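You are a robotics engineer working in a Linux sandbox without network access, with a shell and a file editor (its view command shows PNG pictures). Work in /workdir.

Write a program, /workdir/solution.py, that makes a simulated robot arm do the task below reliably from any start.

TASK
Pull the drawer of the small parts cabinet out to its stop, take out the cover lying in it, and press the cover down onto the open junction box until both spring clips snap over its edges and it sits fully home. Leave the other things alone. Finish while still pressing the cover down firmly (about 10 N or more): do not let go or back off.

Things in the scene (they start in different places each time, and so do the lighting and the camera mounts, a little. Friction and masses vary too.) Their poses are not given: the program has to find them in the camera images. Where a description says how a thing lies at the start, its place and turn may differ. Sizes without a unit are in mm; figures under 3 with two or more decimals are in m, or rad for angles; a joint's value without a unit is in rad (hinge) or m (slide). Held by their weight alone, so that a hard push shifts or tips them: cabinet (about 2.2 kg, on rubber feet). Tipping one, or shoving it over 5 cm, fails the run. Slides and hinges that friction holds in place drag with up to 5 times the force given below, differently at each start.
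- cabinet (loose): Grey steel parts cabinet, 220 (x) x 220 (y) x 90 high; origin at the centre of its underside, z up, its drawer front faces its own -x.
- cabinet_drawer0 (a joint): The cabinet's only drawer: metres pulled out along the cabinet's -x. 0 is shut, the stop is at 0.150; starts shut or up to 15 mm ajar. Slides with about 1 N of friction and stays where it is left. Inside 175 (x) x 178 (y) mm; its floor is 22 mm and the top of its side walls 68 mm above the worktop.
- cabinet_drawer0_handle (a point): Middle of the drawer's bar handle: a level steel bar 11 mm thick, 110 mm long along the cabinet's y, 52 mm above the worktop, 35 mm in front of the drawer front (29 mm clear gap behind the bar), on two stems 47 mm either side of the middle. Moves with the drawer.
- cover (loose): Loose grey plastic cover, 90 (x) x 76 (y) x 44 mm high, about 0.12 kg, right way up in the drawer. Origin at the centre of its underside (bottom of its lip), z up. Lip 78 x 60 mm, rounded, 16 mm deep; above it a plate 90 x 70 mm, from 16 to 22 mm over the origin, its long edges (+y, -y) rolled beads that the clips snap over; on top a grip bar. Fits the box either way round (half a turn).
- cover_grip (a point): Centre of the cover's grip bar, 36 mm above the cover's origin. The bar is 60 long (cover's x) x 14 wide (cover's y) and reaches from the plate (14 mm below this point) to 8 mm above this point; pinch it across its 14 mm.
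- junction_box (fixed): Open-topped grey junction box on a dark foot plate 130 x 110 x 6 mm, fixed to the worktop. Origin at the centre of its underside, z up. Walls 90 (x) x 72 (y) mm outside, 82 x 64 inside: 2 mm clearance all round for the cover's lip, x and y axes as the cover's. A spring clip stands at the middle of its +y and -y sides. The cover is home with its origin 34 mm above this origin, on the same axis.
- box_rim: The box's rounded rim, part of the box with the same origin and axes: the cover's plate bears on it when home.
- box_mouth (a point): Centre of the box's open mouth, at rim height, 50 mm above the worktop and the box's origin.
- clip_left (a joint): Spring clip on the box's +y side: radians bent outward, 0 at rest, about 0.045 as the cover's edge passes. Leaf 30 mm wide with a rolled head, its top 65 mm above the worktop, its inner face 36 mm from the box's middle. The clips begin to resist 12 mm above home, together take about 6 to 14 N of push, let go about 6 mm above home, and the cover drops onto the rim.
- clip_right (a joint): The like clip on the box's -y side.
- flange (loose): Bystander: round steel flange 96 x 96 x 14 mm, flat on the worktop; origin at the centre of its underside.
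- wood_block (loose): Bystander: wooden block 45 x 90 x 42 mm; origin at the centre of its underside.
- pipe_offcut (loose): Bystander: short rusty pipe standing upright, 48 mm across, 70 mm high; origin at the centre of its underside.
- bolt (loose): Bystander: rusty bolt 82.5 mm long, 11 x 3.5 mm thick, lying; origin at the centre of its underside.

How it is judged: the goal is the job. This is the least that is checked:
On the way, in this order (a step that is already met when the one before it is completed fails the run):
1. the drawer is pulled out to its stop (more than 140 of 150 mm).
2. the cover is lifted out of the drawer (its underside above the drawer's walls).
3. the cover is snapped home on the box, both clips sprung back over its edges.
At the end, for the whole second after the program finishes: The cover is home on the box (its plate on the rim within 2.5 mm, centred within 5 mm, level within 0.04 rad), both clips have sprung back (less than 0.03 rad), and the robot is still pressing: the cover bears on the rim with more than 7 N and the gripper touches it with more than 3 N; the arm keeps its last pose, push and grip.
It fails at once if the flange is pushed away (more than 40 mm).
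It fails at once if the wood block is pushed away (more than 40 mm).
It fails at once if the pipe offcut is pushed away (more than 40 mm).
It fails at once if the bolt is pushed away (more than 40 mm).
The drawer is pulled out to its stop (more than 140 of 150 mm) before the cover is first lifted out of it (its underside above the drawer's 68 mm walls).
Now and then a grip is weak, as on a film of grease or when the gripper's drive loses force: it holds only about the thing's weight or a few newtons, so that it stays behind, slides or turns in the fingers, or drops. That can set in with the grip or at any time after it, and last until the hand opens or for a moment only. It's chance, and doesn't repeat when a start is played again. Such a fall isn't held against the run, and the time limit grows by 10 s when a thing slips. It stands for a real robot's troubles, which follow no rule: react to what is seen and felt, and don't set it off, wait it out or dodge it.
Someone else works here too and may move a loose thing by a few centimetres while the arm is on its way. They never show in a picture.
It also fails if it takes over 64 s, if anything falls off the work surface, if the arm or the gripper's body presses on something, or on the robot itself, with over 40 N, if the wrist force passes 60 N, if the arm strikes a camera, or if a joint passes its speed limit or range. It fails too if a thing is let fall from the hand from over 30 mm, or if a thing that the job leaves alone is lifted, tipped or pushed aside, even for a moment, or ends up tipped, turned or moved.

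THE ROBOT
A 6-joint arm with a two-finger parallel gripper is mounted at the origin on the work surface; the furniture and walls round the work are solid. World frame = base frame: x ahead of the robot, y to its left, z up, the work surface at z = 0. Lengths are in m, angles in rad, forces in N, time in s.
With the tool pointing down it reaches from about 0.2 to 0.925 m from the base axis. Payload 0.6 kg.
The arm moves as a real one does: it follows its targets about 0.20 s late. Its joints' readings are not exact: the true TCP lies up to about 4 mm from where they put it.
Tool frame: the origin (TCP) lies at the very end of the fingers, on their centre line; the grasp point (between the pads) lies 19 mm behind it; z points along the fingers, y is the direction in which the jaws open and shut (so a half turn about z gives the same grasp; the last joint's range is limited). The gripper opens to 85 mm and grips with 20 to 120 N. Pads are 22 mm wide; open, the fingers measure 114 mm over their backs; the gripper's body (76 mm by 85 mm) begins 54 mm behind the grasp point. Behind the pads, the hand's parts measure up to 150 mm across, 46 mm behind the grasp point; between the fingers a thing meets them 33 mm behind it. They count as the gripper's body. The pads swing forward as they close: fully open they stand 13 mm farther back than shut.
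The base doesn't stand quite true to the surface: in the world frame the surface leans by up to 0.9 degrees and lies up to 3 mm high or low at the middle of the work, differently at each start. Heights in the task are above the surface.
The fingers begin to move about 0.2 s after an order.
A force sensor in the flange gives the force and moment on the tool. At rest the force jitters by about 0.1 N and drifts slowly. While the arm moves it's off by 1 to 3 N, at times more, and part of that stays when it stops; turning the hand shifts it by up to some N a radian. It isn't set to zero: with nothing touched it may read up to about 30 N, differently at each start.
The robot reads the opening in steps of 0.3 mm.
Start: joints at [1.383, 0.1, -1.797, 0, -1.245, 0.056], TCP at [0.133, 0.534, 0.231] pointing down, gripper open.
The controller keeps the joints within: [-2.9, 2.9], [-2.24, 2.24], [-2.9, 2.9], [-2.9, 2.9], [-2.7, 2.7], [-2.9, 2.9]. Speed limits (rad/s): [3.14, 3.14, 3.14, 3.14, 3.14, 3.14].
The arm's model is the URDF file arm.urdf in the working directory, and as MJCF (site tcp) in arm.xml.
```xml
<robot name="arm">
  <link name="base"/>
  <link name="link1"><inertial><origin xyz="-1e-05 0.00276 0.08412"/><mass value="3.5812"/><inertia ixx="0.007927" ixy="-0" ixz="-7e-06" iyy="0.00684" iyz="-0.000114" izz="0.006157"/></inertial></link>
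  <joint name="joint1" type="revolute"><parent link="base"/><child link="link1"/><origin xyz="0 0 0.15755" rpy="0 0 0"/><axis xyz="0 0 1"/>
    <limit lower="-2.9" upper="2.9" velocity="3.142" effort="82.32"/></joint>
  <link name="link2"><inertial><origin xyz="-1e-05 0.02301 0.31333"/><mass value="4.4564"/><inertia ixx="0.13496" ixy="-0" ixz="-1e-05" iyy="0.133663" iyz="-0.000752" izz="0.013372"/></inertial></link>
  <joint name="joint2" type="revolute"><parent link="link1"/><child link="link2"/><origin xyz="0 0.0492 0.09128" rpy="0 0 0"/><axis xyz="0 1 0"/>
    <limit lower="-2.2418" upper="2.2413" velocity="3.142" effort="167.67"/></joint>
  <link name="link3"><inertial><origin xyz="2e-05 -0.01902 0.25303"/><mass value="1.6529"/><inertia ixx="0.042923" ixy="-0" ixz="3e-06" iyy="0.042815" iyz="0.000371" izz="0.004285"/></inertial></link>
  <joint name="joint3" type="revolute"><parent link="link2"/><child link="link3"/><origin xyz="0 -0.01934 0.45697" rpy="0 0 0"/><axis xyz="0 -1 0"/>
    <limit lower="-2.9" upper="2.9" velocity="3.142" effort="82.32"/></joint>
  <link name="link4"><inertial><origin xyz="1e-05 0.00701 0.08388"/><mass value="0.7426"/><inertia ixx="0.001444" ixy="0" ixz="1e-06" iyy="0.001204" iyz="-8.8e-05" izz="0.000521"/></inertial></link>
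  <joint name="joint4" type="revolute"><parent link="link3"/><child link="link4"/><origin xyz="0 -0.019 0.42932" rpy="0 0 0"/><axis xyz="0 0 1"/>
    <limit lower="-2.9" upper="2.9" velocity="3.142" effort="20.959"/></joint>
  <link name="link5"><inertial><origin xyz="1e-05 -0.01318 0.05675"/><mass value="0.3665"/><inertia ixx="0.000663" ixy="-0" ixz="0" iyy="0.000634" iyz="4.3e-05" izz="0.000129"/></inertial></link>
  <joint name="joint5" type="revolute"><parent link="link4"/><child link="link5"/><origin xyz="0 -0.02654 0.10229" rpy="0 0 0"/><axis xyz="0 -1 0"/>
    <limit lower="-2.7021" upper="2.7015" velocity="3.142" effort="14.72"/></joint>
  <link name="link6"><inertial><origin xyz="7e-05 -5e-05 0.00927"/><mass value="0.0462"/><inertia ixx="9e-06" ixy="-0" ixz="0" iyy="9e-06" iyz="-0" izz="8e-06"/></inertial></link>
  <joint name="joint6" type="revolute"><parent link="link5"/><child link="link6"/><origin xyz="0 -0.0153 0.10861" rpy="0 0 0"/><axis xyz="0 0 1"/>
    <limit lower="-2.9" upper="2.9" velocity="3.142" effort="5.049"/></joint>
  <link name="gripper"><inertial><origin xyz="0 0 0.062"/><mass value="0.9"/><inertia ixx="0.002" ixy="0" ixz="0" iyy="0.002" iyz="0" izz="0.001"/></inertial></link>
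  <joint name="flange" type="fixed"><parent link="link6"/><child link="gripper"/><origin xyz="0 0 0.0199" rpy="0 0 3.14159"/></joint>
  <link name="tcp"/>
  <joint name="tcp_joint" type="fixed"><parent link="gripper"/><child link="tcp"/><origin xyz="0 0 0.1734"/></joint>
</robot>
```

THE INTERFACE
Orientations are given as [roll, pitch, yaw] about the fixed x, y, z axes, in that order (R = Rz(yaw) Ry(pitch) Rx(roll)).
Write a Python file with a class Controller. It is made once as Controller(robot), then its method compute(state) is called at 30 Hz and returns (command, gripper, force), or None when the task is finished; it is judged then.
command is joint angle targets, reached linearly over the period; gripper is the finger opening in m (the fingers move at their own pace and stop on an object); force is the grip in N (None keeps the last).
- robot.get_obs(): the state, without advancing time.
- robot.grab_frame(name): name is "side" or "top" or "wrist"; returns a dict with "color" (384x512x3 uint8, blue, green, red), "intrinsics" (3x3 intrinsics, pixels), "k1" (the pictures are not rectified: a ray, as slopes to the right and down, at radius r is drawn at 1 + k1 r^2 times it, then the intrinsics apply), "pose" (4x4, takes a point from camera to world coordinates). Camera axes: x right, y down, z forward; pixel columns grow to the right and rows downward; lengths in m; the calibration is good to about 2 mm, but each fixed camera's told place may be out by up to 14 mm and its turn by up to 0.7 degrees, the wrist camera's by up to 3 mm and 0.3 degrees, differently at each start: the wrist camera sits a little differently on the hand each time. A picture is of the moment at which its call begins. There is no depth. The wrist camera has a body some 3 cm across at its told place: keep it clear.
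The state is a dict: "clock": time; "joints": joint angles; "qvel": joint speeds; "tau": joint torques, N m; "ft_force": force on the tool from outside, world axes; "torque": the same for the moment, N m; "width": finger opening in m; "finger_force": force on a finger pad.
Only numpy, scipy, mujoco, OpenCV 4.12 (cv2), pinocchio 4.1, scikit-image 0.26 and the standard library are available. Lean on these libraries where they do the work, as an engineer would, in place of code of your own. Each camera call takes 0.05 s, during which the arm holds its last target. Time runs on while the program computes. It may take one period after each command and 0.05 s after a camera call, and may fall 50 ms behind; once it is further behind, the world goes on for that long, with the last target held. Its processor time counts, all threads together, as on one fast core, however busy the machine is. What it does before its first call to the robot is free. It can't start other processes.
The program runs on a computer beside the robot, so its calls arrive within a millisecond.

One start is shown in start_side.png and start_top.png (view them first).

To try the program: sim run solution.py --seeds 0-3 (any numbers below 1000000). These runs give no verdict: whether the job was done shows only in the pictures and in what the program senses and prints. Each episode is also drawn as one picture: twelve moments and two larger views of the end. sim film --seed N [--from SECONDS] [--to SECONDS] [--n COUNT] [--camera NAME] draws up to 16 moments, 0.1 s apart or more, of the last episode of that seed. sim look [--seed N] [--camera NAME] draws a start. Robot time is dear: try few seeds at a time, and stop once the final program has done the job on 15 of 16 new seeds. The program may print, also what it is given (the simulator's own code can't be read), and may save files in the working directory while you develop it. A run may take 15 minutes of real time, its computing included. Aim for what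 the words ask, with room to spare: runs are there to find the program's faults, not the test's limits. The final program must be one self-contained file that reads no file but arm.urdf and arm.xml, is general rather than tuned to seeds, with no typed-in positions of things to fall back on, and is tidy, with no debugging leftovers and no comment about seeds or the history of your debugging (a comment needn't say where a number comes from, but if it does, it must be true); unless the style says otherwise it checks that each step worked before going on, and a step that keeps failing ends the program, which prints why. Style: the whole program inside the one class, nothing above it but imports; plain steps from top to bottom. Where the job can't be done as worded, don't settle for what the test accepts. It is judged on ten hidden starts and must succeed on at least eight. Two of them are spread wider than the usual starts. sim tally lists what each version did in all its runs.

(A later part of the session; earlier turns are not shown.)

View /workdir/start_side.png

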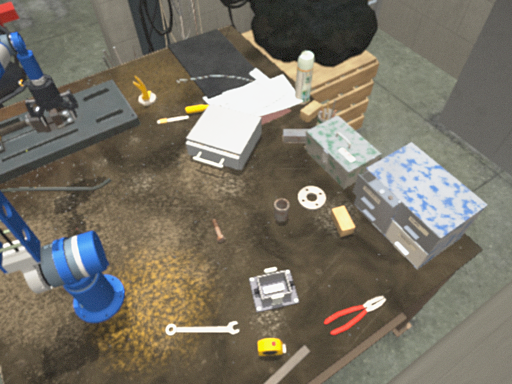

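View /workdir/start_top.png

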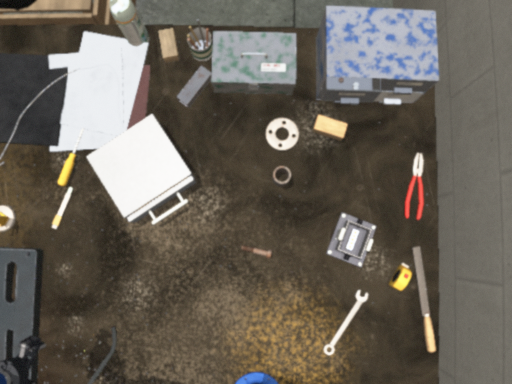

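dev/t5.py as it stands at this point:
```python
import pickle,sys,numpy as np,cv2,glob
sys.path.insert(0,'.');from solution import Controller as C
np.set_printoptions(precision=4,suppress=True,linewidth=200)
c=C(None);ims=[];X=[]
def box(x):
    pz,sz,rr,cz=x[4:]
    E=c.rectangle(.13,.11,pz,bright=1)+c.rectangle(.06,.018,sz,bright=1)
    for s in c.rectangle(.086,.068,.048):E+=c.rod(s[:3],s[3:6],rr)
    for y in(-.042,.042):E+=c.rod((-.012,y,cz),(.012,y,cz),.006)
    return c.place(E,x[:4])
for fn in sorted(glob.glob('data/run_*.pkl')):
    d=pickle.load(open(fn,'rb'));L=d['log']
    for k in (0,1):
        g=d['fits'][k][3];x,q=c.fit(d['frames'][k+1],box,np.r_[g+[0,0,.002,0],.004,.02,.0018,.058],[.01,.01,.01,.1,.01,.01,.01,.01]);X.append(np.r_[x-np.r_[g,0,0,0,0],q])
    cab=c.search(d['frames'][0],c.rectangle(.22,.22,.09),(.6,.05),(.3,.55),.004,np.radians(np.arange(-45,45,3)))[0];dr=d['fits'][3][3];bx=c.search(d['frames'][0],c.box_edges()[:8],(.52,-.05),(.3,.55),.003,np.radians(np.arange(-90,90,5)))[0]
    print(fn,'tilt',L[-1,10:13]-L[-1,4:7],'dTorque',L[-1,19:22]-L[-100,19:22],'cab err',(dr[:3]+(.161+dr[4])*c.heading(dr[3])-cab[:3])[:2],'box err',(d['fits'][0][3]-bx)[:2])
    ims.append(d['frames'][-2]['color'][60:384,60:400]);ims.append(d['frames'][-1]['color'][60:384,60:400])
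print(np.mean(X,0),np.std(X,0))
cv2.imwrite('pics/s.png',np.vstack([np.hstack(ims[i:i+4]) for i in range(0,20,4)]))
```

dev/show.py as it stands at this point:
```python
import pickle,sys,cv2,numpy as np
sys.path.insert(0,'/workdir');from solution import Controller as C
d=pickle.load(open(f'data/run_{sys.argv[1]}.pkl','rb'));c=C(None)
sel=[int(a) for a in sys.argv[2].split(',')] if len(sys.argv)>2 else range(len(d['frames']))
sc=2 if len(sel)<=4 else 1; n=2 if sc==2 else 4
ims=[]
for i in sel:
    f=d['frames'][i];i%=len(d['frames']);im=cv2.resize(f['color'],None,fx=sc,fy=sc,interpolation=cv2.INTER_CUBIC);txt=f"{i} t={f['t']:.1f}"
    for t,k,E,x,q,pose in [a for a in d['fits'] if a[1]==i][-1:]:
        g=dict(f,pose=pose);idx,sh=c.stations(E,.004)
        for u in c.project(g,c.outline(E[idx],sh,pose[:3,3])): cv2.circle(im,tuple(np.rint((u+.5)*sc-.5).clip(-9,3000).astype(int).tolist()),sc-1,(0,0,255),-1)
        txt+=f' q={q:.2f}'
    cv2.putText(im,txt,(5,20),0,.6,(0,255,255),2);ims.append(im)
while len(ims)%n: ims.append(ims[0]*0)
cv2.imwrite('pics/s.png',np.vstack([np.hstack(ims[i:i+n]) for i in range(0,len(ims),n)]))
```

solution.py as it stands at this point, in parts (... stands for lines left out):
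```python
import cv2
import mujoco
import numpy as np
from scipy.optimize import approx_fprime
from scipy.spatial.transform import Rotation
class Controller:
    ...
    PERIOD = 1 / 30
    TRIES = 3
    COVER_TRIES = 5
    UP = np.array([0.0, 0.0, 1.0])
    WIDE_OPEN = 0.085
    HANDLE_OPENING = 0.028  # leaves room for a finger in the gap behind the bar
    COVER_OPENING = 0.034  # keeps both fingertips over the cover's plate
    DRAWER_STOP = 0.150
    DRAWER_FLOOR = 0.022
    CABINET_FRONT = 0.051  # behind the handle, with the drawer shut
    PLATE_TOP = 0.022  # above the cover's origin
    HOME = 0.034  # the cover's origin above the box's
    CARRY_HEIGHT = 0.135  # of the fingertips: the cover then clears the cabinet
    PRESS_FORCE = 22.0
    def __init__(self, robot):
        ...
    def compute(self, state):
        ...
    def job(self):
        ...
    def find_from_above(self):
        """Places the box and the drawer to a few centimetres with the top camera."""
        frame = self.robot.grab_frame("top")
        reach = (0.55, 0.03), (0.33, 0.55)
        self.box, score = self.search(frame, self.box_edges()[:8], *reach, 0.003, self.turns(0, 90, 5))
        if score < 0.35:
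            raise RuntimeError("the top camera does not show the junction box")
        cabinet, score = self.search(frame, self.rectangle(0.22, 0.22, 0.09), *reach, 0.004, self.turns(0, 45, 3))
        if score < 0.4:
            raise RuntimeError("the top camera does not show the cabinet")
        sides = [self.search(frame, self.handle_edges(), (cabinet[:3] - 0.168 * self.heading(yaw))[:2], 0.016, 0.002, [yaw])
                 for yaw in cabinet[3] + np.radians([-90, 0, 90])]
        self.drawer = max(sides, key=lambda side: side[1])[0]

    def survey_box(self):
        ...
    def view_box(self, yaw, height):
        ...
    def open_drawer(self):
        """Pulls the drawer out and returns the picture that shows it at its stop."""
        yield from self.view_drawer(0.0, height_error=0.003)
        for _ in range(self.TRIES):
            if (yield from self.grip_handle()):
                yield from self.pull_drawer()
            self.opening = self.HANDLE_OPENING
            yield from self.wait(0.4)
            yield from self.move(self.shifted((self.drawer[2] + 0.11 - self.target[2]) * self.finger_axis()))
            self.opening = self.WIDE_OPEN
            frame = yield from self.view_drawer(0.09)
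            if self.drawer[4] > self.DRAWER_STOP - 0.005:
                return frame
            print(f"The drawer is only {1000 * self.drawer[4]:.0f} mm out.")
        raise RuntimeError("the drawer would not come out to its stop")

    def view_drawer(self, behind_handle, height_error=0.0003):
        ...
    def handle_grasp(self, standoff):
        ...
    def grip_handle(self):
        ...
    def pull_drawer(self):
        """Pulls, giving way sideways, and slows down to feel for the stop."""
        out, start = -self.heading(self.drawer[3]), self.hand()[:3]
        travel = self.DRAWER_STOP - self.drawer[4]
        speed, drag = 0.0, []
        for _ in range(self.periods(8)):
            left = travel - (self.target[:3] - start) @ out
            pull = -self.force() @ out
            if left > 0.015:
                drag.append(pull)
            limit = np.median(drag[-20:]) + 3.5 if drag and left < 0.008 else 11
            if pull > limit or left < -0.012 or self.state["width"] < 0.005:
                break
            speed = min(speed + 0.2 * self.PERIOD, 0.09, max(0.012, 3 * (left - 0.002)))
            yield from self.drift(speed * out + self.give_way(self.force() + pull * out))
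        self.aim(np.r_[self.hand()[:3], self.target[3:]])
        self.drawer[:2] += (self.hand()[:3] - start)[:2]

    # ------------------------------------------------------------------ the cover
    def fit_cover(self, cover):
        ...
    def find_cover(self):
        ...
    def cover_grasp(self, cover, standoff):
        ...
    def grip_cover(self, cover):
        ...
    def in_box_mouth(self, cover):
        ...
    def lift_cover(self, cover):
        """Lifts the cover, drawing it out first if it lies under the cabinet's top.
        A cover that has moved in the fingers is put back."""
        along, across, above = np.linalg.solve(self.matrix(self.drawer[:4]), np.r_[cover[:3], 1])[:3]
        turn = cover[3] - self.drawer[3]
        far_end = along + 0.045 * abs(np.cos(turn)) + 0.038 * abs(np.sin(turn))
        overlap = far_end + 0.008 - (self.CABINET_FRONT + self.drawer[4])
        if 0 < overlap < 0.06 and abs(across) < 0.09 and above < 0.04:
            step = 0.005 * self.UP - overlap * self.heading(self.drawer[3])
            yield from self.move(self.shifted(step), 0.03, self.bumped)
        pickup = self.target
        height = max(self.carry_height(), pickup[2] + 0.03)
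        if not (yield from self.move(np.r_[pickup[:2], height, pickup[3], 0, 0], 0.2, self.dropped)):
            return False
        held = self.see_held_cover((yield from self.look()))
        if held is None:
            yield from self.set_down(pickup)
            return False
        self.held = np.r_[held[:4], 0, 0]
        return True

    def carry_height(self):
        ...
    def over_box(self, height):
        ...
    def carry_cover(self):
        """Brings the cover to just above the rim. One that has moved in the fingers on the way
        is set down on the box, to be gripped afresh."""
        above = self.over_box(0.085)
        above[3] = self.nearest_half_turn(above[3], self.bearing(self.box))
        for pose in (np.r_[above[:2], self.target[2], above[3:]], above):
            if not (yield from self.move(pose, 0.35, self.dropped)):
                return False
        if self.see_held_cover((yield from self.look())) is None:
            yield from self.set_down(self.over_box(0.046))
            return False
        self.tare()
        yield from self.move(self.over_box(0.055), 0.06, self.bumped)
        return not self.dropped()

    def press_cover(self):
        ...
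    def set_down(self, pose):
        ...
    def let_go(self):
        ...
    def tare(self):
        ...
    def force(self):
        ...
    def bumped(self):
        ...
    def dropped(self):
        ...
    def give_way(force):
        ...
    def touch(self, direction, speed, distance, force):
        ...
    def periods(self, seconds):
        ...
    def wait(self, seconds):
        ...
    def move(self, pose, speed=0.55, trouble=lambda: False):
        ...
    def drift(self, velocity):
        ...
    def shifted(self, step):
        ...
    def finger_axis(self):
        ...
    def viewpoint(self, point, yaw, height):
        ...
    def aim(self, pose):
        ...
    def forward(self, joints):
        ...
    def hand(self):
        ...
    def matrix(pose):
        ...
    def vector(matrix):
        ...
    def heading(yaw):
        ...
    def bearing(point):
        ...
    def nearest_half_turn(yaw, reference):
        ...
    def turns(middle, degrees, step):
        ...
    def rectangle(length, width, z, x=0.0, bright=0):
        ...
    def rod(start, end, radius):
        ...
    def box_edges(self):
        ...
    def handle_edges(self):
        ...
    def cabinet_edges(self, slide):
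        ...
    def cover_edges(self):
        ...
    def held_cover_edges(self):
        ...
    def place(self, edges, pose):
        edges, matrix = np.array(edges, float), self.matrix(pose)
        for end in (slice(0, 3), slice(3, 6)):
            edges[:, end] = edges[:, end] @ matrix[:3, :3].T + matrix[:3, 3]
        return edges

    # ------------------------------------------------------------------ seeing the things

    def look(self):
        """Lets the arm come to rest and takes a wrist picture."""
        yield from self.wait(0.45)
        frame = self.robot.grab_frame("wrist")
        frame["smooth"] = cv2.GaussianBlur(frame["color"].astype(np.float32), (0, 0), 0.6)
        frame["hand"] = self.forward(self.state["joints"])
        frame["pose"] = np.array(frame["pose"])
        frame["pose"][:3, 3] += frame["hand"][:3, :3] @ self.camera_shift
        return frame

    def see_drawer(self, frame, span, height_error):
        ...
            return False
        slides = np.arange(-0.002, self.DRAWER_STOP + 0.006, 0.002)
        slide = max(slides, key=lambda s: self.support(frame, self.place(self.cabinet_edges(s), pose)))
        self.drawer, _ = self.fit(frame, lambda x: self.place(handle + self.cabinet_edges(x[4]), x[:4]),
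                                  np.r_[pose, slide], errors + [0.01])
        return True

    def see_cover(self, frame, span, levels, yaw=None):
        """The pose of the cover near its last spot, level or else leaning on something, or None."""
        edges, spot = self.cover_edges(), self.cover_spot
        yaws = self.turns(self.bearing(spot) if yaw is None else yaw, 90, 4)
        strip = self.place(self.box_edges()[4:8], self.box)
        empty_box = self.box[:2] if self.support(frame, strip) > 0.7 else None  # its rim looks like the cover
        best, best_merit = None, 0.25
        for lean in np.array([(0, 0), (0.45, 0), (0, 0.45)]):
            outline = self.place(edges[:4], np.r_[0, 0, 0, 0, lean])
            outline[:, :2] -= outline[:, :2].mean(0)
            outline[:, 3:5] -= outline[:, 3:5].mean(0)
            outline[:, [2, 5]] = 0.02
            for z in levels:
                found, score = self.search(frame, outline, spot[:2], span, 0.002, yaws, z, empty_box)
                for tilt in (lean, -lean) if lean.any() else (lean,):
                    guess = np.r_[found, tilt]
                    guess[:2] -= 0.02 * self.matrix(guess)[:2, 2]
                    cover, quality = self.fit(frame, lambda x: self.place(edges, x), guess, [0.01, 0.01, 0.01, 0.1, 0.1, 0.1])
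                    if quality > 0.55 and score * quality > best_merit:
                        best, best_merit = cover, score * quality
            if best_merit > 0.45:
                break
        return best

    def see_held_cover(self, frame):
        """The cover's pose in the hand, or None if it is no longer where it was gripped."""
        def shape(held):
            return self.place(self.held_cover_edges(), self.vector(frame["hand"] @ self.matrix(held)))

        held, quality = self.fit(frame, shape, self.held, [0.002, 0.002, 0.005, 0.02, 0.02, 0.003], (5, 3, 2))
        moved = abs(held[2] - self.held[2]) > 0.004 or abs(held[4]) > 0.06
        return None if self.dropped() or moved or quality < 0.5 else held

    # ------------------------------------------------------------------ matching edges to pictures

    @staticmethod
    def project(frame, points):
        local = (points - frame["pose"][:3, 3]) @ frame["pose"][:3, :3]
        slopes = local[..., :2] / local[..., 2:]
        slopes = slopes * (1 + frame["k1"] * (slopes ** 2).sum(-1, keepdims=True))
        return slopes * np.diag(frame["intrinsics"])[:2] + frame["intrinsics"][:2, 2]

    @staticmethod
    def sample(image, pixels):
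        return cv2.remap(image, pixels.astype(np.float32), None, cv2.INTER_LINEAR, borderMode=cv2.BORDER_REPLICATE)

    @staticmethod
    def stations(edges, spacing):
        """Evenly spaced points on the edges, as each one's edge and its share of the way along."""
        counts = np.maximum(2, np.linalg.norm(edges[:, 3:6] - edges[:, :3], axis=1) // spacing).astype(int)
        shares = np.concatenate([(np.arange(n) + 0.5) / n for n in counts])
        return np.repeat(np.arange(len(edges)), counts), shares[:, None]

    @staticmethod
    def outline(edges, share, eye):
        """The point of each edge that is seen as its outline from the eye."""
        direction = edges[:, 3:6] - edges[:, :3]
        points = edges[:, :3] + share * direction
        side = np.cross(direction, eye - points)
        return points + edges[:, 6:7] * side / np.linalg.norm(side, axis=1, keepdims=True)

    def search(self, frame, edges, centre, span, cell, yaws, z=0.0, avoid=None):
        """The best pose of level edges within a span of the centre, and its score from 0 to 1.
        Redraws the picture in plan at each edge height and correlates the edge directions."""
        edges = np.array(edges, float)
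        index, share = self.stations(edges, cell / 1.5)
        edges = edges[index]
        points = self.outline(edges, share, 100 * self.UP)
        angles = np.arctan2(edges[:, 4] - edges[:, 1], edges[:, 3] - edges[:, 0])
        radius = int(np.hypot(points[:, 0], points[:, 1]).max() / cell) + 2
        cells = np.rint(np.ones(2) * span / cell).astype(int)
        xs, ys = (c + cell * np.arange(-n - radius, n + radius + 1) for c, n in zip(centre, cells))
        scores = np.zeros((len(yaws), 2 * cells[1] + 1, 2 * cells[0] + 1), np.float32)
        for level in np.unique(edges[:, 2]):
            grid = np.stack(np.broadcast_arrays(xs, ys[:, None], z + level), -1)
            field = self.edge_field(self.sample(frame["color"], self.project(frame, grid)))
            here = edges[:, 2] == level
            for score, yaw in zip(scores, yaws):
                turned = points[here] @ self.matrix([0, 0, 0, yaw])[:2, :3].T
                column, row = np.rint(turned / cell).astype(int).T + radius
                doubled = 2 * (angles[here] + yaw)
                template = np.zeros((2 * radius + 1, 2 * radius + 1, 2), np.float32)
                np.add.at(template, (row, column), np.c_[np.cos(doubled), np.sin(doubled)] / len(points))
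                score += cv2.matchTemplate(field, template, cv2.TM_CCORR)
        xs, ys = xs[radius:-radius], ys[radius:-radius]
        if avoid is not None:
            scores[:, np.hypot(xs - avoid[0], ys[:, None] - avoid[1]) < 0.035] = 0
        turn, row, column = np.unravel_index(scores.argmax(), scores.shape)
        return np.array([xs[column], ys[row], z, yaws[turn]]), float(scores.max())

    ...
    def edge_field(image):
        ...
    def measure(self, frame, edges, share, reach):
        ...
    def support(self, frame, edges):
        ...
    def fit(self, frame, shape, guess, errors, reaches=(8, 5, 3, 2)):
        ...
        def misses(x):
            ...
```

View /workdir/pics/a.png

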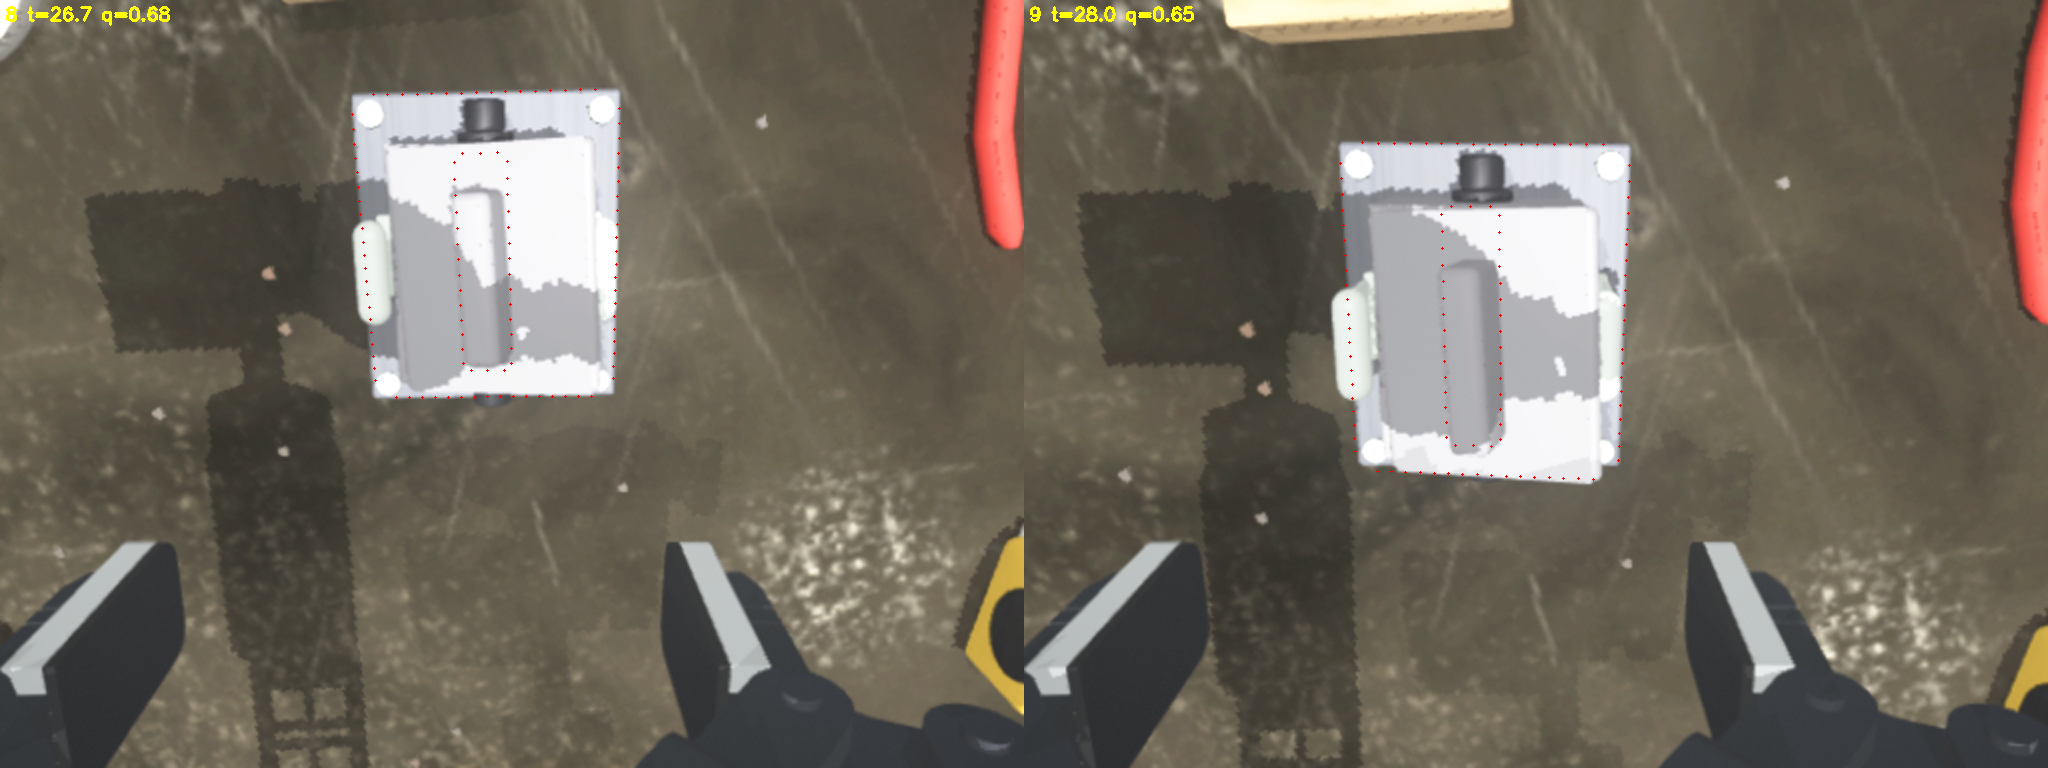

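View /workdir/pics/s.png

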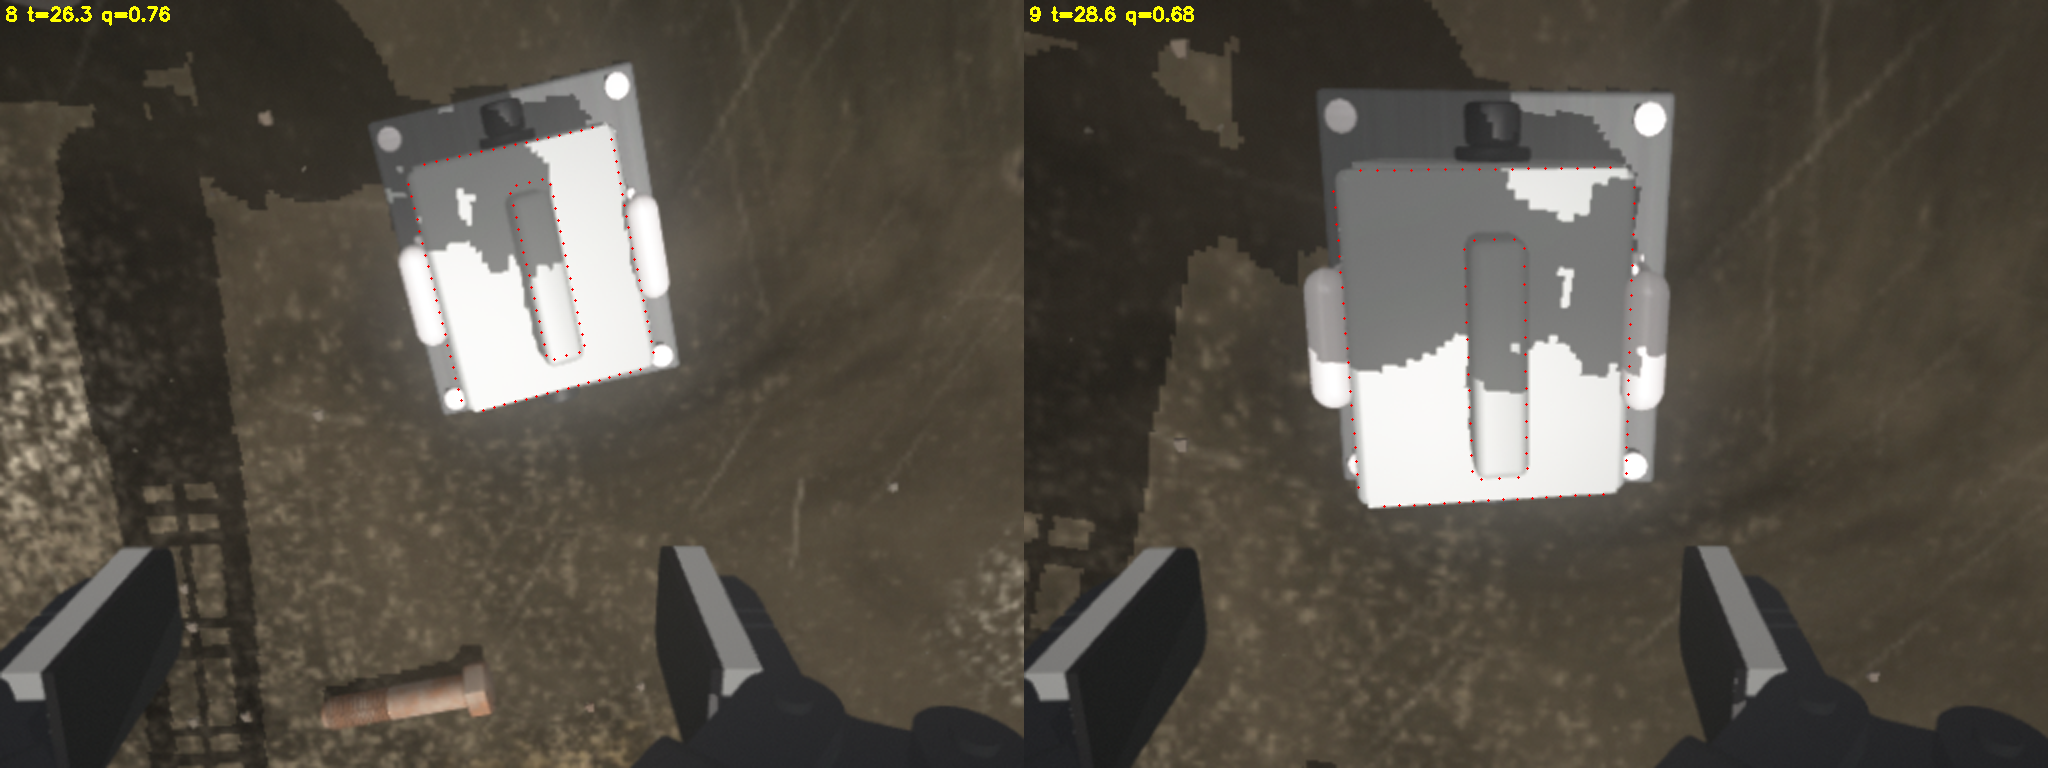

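```bash
cd /workdir; python3 - <<'E'
t=open('solution.py').read()
a=t.index("    def see_cover(");b=t.index("    # ------------------------------------------------------------------ matching")
t=t[:a]+'''    def see_cover(self, frame, span, levels, yaw=None):
        """The pose of the cover near its last spot, lying level or else leaning, or None."""
        self.ignore_box(frame)
        spot = self.cover_spot
        yaws = self.turns(self.bearing(spot) if yaw is None else yaw, 90, 4)

        def candidates(lean):
            outline = self.place(self.cover_edges()[:4], np.r_[0, 0, 0, 0, lean])
            outline[:, :6] -= np.tile(outline[:, :3].mean(0), 2)
            outline[:, [2, 5]] = 0.02
            return [self.search(frame, outline, spot[:2], span, 0.002, yaws, z) for z in levels]

        level = candidates((0, 0))
        cover, merit = max((self.try_cover(frame, *found, (0, 0), 0.02) for found in level), key=lambda r: r[1])
        if merit < 0.5:
            merit *= 1.1
            leaning = sorted(level + candidates((0.45, 0)) + candidates((0, 0.45)), key=lambda found: -found[1])
            for found in leaning[:3]:
                for tilt in np.kron([[-0.45], [-0.2], [0.2], [0.45]], np.eye(2)):
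                    cover, merit = max((cover, merit), self.try_cover(frame, *found, tilt, 0.15), key=lambda r: r[1])
        return cover if merit > 0.27 else None

    def try_cover(self, frame, found, score, tilt, tilt_error):
        guess = np.r_[found, tilt]
        guess[:2] -= 0.02 * self.matrix(guess)[:2, 2]
        errors = [0.01, 0.01, 0.01, 0.1, tilt_error, tilt_error]
        cover, quality = self.fit(frame, lambda x: self.place(self.cover_edges(), x), guess, errors, (8, 6, 4, 3, 2))
        return cover, score * quality

    def ignore_box(self, frame):
        """Masks the box's foot plate and, while the box is open, its rim: both look like the cover."""
        edges = self.place(self.box_edges(), self.box)
        if self.support(frame, edges[4:8]) < 0.7:
            edges = edges[:4]
        index, share = self.stations(edges, 0.001)
        points = self.outline(edges[index], share, frame["pose"][:3, 3])
        near = np.linalg.norm(points[:, :2] - frame["pose"][:2, 3], axis=1) < frame["pose"][2, 3]
        for pixel in np.rint(self.project(frame, points[near])).astype(int):
            cv2.circle(frame["mask"], pixel.tolist(), 3, 0, -1)

    def see_held_cover(self, frame):
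        """The cover's pose in the hand, or None if it is no longer where it was gripped."""
        def shape(held):
            return self.place(self.held_cover_edges(), self.vector(frame["hand"] @ self.matrix(held)))

        held, quality = self.fit(frame, shape, self.held, [0.003, 0.002, 0.005, 0.02, 0.05, 0.003], (6, 4, 3, 2))
        return None if self.dropped() or quality < 0.55 or abs(held[2] - self.held[2]) > 0.004 else held

'''+t[b:]
t=t.replace("cell, yaws, z=0.0, avoid=None):","cell, yaws, z=0.0):")
t=t.replace("""            field = self.edge_field(self.sample(frame["color"], self.project(frame, grid)))
""","""            pixels = self.project(frame, grid)
            field = self.edge_field(self.sample(frame["color"], pixels)) * self.sample(frame["mask"], pixels)[..., None]
""")
t=t.replace("""        xs, ys = xs[radius:-radius], ys[radius:-radius]
        if avoid is not None:
            scores[:, np.hypot(xs - avoid[0], ys[:, None] - avoid[1]) < 0.035] = 0
""","").replace("[xs[column], ys[row], z,","[xs[column + radius], ys[row + radius], z,")
t=t.replace("""    def look(self):
        \"\"\"Lets the arm come to rest and takes a wrist picture.\"\"\"
        yield from self.wait(0.45)
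        frame = self.robot.grab_frame("wrist")
        frame["smooth"] = cv2.GaussianBlur(frame["color"].astype(np.float32), (0, 0), 0.6)
""","""    def picture(self, camera):
        frame = self.robot.grab_frame(camera)
        frame["smooth"] = cv2.GaussianBlur(frame["color"].astype(np.float32), (0, 0), 0.6)
        frame["mask"] = np.ones(frame["color"].shape[:2], np.float32)
        return frame

    def look(self):
        \"\"\"Lets the arm come to rest and takes a wrist picture.\"\"\"
        yield from self.wait(0.45)
        frame = self.picture("wrist")
""").replace('frame = self.robot.grab_frame("top")','frame = self.picture("top")')
t=t.replace("""        self.held = np.r_[held[:4], 0, 0]
""","""        self.held = np.r_[held[:4], held[4] if abs(held[4]) > 0.04 else 0, 0]
""")
t=t.replace("""        if self.see_held_cover((yield from self.look())) is None:
""","""        held = self.see_held_cover((yield from self.look()))
        if held is None or abs(held[4] - self.held[4]) > 0.07:
""")
t=t.replace("""            if (yield from self.grip_handle()):
                yield from self.pull_drawer()
""","""            felt_stop = (yield from self.grip_handle()) and (yield from self.pull_drawer())
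""").replace("self.DRAWER_STOP - 0.005:","self.DRAWER_STOP - (0.008 if felt_stop else 0.003):")
t=t.replace('''and slows down to feel for the stop."""''','''and slows down to feel for the stop. Returns whether it did."""''')
t=t.replace("""        self.drawer[:2] += (self.hand()[:3] - start)[:2]
""","""        self.drawer[:2] += (self.hand()[:3] - start)[:2]
        return pull > limit
""")
open('solution.py','w').write(t)
E
cat > dev/t7.py <<'E'
import pickle,sys,numpy as np,cv2,glob,time
sys.path.insert(0,'.');from solution import Controller as C
np.set_printoptions(precision=3,suppress=True,linewidth=200)
class D(C):
    def try_cover(s,*a):
        r=super().try_cover(*a);s.m.append(r[1]);return r
    def dropped(s): return False
c=D(None);ims=[]
def prep(f):
    f['smooth']=cv2.GaussianBlur(f['color'].astype('f4'),(0,0),.6);f['mask']=np.ones((384,512),'f4');return f
for fn in sorted(glob.glob('data/run_*.pkl')):
    d=pickle.load(open(fn,'rb'));c.box=d['fits'][0][3].copy();F=d['frames']
    c.box[:2]+=(F[3]['pose'][:3,3]-F[3]['hand'][:3,3])@F[3]['hand'][:3,:2]@F[1]['hand'][:2,:2].T-(F[1]['pose'][:2,3]-F[1]['hand'][:2,3])
    for i,f in enumerate(F):
        fits=[a for a in d['fits'] if a[1]==i]
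        if not fits and i>0: continue
        if i==1:
            c.cover_spot=c.box[:3];c.m=[];f=prep(dict(f,pose=f['pose'].copy()));f['pose'][:2,3]+=c.box[:2]-d['fits'][0][3][:2]
            print(fn[9:-4],'emptybox',c.see_cover(f,.11,c.box[2]+np.array([0,.025,.05,.09])),round(max(c.m),2),round(c.support(f,c.place(c.box_edges(),c.box)[4:8]),2))
        if i<5: continue
        x=fits[-1][3]
        if len(fits[-1][2])==3:
            c.held=np.r_[0,0,x[2],0,0,0];print('   held',i,c.see_held_cover(prep(f)));continue
        if len(x)!=6: continue
        c.cover_spot=x[:3]+[.01,.01,0];c.m=[];t=time.time();wide=f['hand'][2,3]>.21
        r=c.see_cover(prep(f),.11 if wide else .06,c.box[2]+np.array([0,.025,.05,.09]) if wide else [x[2] if x[2]<.08 else .047])
        print('  ',i,r,'merit',round(max(c.m),2),len(c.m),round(time.time()-t,2))
        if r is not None and len(c.m)>4:
            im=f['color'].copy();E=c.place(c.cover_edges(),r);idx,sh=c.stations(E,.004)
            for u in c.project(f,c.outline(E[idx],sh,f['pose'][:3,3])): cv2.circle(im,np.rint(u).astype(int).tolist(),1,(0,0,255),-1)
            ims.append(im)
while len(ims)%4: ims.append(ims[0]*0)
cv2.imwrite('pics/s.png',np.vstack([np.hstack(ims[i:i+4]) for i in range(0,len(ims),4)]))
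E
python3 dev/t7.py
```

View /workdir/pics/s.png

```text
13025 emptybox None 0.21 0.87
   5 [0.522 0.176 0.019 0.075 0.001 0.008] merit 0.63 1 0.07
   6 [ 0.522  0.175  0.019  0.078 -0.006 -0.023] merit 0.62 1 0.07
   held 7 [ 0.001  0.    -0.025  0.001  0.002 -0.   ]
   8 [ 0.472 -0.005 -0.004  0.348  0.026 -0.019] merit 0.59 4 0.41
   9 [ 0.472 -0.005 -0.002  0.354  0.029 -0.011] merit 0.64 1 0.08
   held 10 [-0.001  0.001 -0.027 -0.     0.023  0.   ]
   held 11 [-0.001  0.    -0.025 -0.001  0.021  0.   ]
1506 emptybox None 0.23 0.81
   5 [ 0.51   0.208  0.025 -0.413  0.004  0.006] merit 0.67 1 0.07
   6 [ 0.511  0.208  0.026 -0.415  0.019  0.031] merit 0.63 1 0.07
   held 7 None
   8 [ 0.512  0.206  0.026 -0.406  0.004  0.009] merit 0.65 4 0.41
   9 [ 0.512  0.205  0.025 -0.407  0.016  0.033] merit 0.62 1 0.07
   held 10 [-0.001 -0.001 -0.025  0.001  0.005  0.   ]
   held 11 [-0.001 -0.    -0.025  0.006  0.019  0.   ]
15246 emptybox None 0.26 0.85
   5 [ 0.571  0.233  0.029 -0.62   0.006  0.004] merit 0.64 1 0.07
   6 [ 0.571  0.232  0.024 -0.62   0.     0.014] merit 0.59 1 0.07
   held 7 [-0.     0.    -0.024 -0.     0.008  0.   ]
   held 8 [ 0.     0.    -0.024 -0.002 -0.     0.   ]
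   held 9 [ 0.     0.    -0.03   0.002 -0.038  0.   ]
16698 emptybox None 0.21 0.83
   5 [ 0.506  0.323  0.028 -0.353  0.002  0.012] merit 0.64 1 0.07
   6 [ 0.507  0.322  0.029 -0.35   0.015  0.009] merit 0.6 1 0.07
   held 7 [-0.     0.    -0.023  0.004  0.     0.   ]
   held 8 [-0.001  0.    -0.024  0.006  0.012 -0.   ]
   held 9 [-0.001  0.001 -0.024  0.007  0.008  0.   ]
18177 emptybox None 0.19 0.78
   5 [ 0.544  0.323  0.022 -0.073 -0.002  0.004] merit 0.59 1 0.07
   6 [ 0.544  0.322  0.022 -0.077 -0.001  0.023] merit 0.57 1 0.07
   held 7 [ 0.001 -0.001 -0.023 -0.001 -0.006  0.   ]
   8 [ 0.599 -0.079  0.042  0.122  0.063  0.181] merit 0.46 28 1.33
   9 [ 0.599 -0.079  0.04   0.12   0.045  0.195] merit 0.39 25 0.41
   held 10 [ 0.    -0.001 -0.023 -0.003 -0.     0.   ]
   held 11 [-0.    -0.    -0.024 -0.002  0.003  0.   ]
18732 emptybox [ 0.611 -0.35   0.028 -0.385 -0.041  0.213] 0.33 0.81
   5 [ 0.506  0.312  0.034  0.112 -0.009  0.026] merit 0.63 1 0.07
   6 [0.507 0.31  0.03  0.109 0.005 0.01 ] merit 0.63 1 0.07
   held 7 [-0.    -0.001 -0.021  0.003  0.009  0.   ]
   held 8 [-0.    -0.001 -0.022  0.002  0.012  0.   ]
   held 9 [ 0.001 -0.001 -0.023  0.002 -0.031 -0.   ]
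24086 emptybox [0.753 0.    0.1   0.295 0.001 0.001] 0.27 0.83
   5 [ 0.59   0.225  0.029 -0.191  0.007  0.024] merit 0.73 1 0.08
   6 [ 0.59   0.223  0.029 -0.185  0.036  0.002] merit 0.53 25 0.42
   held 7 [-0.001 -0.001 -0.023  0.003 -0.001  0.   ]
   held 8 [-0.001 -0.001 -0.023  0.003  0.004  0.   ]
   held 9 [ 0.    -0.001 -0.024  0.006 -0.032 -0.   ]
30824 emptybox [ 0.523 -0.232 -0.013 -0.048 -0.024  0.558] 0.31 0.8
   5 [ 0.498  0.221  0.023 -0.016  0.002  0.015] merit 0.62 1 0.08
   6 [ 0.498  0.221  0.023 -0.016 -0.01   0.018] merit 0.63 1 0.08
   held 7 [ 0.     0.    -0.025 -0.001 -0.003  0.   ]
   held 8 [ 0.     0.    -0.026  0.001 -0.002 -0.   ]
   held 9 [ 0.     0.001 -0.027  0.001 -0.019  0.   ]
69238 emptybox None 0.27 0.81
   5 [ 0.502  0.309  0.026 -0.42   0.005  0.01 ] merit 0.6 1 0.08
   6 [ 0.502  0.309  0.025 -0.423  0.002  0.042] merit 0.63 1 0.08
   held 7 [ 0.001 -0.    -0.022  0.001 -0.029 -0.   ]
   8 [ 0.445  0.039 -0.001 -0.273  0.019  0.04 ] merit 0.72 4 0.41
   9 [ 0.445  0.039  0.001 -0.281  0.036  0.028] merit 0.63 1 0.08
   held 10 [-0.001 -0.    -0.023  0.002  0.034  0.   ]
   held 11 [-0.001 -0.    -0.023  0.003  0.04   0.   ]
77216 emptybox None 0.27 0.75
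   5 [0.579 0.215 0.024 0.104 0.007 0.011] merit 0.73 1 0.08
   6 [ 0.58   0.214  0.024  0.104  0.004 -0.003] merit 0.68 1 0.08
   held 7 [ 0.    -0.001 -0.026  0.002  0.007  0.   ]
   held 8 [-0.001 -0.001 -0.026 -0.    -0.001  0.   ]
   held 9 [ 0.001 -0.    -0.029  0.003 -0.027 -0.   ]
83323 emptybox [ 0.596 -0.217  0.003 -0.327  0.036  0.088] 0.5 0.66
   5 [0.541 0.173 0.026 0.356 0.004 0.021] merit 0.58 1 0.07
   6 [ 0.541  0.173  0.026  0.355 -0.004  0.004] merit 0.54 1 0.07
   held 7 [ 0.001  0.    -0.023 -0.001 -0.001  0.   ]
   8 [ 0.598 -0.229  0.046 -0.295  0.033 -0.243] merit 0.32 28 1.4
   9 [ 0.597 -0.23   0.045 -0.283  0.023 -0.273] merit 0.44 25 0.45
   10 [ 0.734 -0.248  0.083 -0.313  0.158 -0.214] merit 0.62 28 1.46
   11 [ 0.598 -0.231  0.045 -0.283  0.011 -0.267] merit 0.4 25 0.43
   12 [ 0.735 -0.248  0.084 -0.309  0.149 -0.207] merit 0.53 28 1.39
   13 [ 0.597 -0.23   0.044 -0.285  0.017 -0.263] merit 0.43 25 0.42
   14 [ 0.734 -0.248  0.09  -0.27   0.163 -0.056] merit 0.53 28 1.39
   15 [ 0.597 -0.23   0.045 -0.28   0.016 -0.274] merit 0.42 25 0.42
86372 emptybox None 0.22 0.84
   5 [ 0.539  0.256  0.024 -0.167  0.006  0.011] merit 0.7 1 0.07
   6 [ 0.54   0.256  0.023 -0.168 -0.005  0.027] merit 0.59 1 0.07
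   held 7 [ 0.     0.    -0.023 -0.004  0.003 -0.   ]
   held 8 [-0.     0.    -0.023 -0.003  0.003 -0.   ]
   held 9 [ 0.001  0.    -0.025 -0.003 -0.032  0.   ]
88215 emptybox None 0.22 0.85
   5 [ 0.43   0.295  0.021  0.206 -0.006  0.009] merit 0.51 1 0.07
   6 [ 0.431  0.295  0.021  0.206 -0.018  0.007] merit 0.52 25 0.44
   held 7 [ 0.001 -0.    -0.022 -0.    -0.015  0.   ]
   held 8 [ 0.001 -0.    -0.022 -0.001 -0.013  0.   ]
   held 9 [-0.001  0.    -0.025  0.007 -0.029 -0.   ]
88649 emptybox [ 0.473 -0.078  0.004 -0.128  0.094 -0.066] 0.52 0.68
   5 [0.499 0.357 0.024 0.302 0.007 0.005] merit 0.68 1 0.07
   6 [0.499 0.357 0.024 0.299 0.009 0.033] merit 0.69 1 0.08
   held 7 [-0.    -0.001 -0.023  0.002  0.01   0.   ]
   held 8 [-0.001 -0.001 -0.023  0.002  0.019  0.   ]
   held 9 [-0.001 -0.    -0.024  0.001  0.023  0.   ]
93477 emptybox [ 0.602 -0.376  0.097 -0.31   0.     0.   ] 0.35 0.78
   5 [ 0.448  0.352  0.022  0.089 -0.009 -0.058] merit 0.69 1 0.07
   6 [0.448 0.352 0.023 0.087 0.006 0.023] merit 0.57 1 0.08
   held 7 [-0.    -0.001 -0.022 -0.002 -0.006  0.   ]
   8 [ 0.45  -0.017  0.004 -0.154  0.013  0.064] merit 0.71 4 0.41
   9 [ 0.45  -0.017  0.004 -0.151  0.009  0.044] merit 0.72 1 0.07
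   held 10 [ 0.     0.    -0.022 -0.002 -0.005  0.   ]
   held 11 [ 0.    -0.    -0.022 -0.001 -0.001  0.   ]
93873 emptybox [ 0.618 -0.267  0.004 -0.388  0.006 -0.031] 0.51 0.67
   5 [ 0.53   0.186  0.023 -0.514  0.005 -0.042] merit 0.72 1 0.08
   6 [ 0.53   0.185  0.024 -0.514 -0.005 -0.014] merit 0.51 1 0.08
   held 7 [ 0.001 -0.    -0.023 -0.    -0.002  0.   ]
   held 8 [-0.001 -0.    -0.023 -0.     0.002 -0.   ]
   held 9 [-0.     0.    -0.025 -0.002 -0.022 -0.   ]
```

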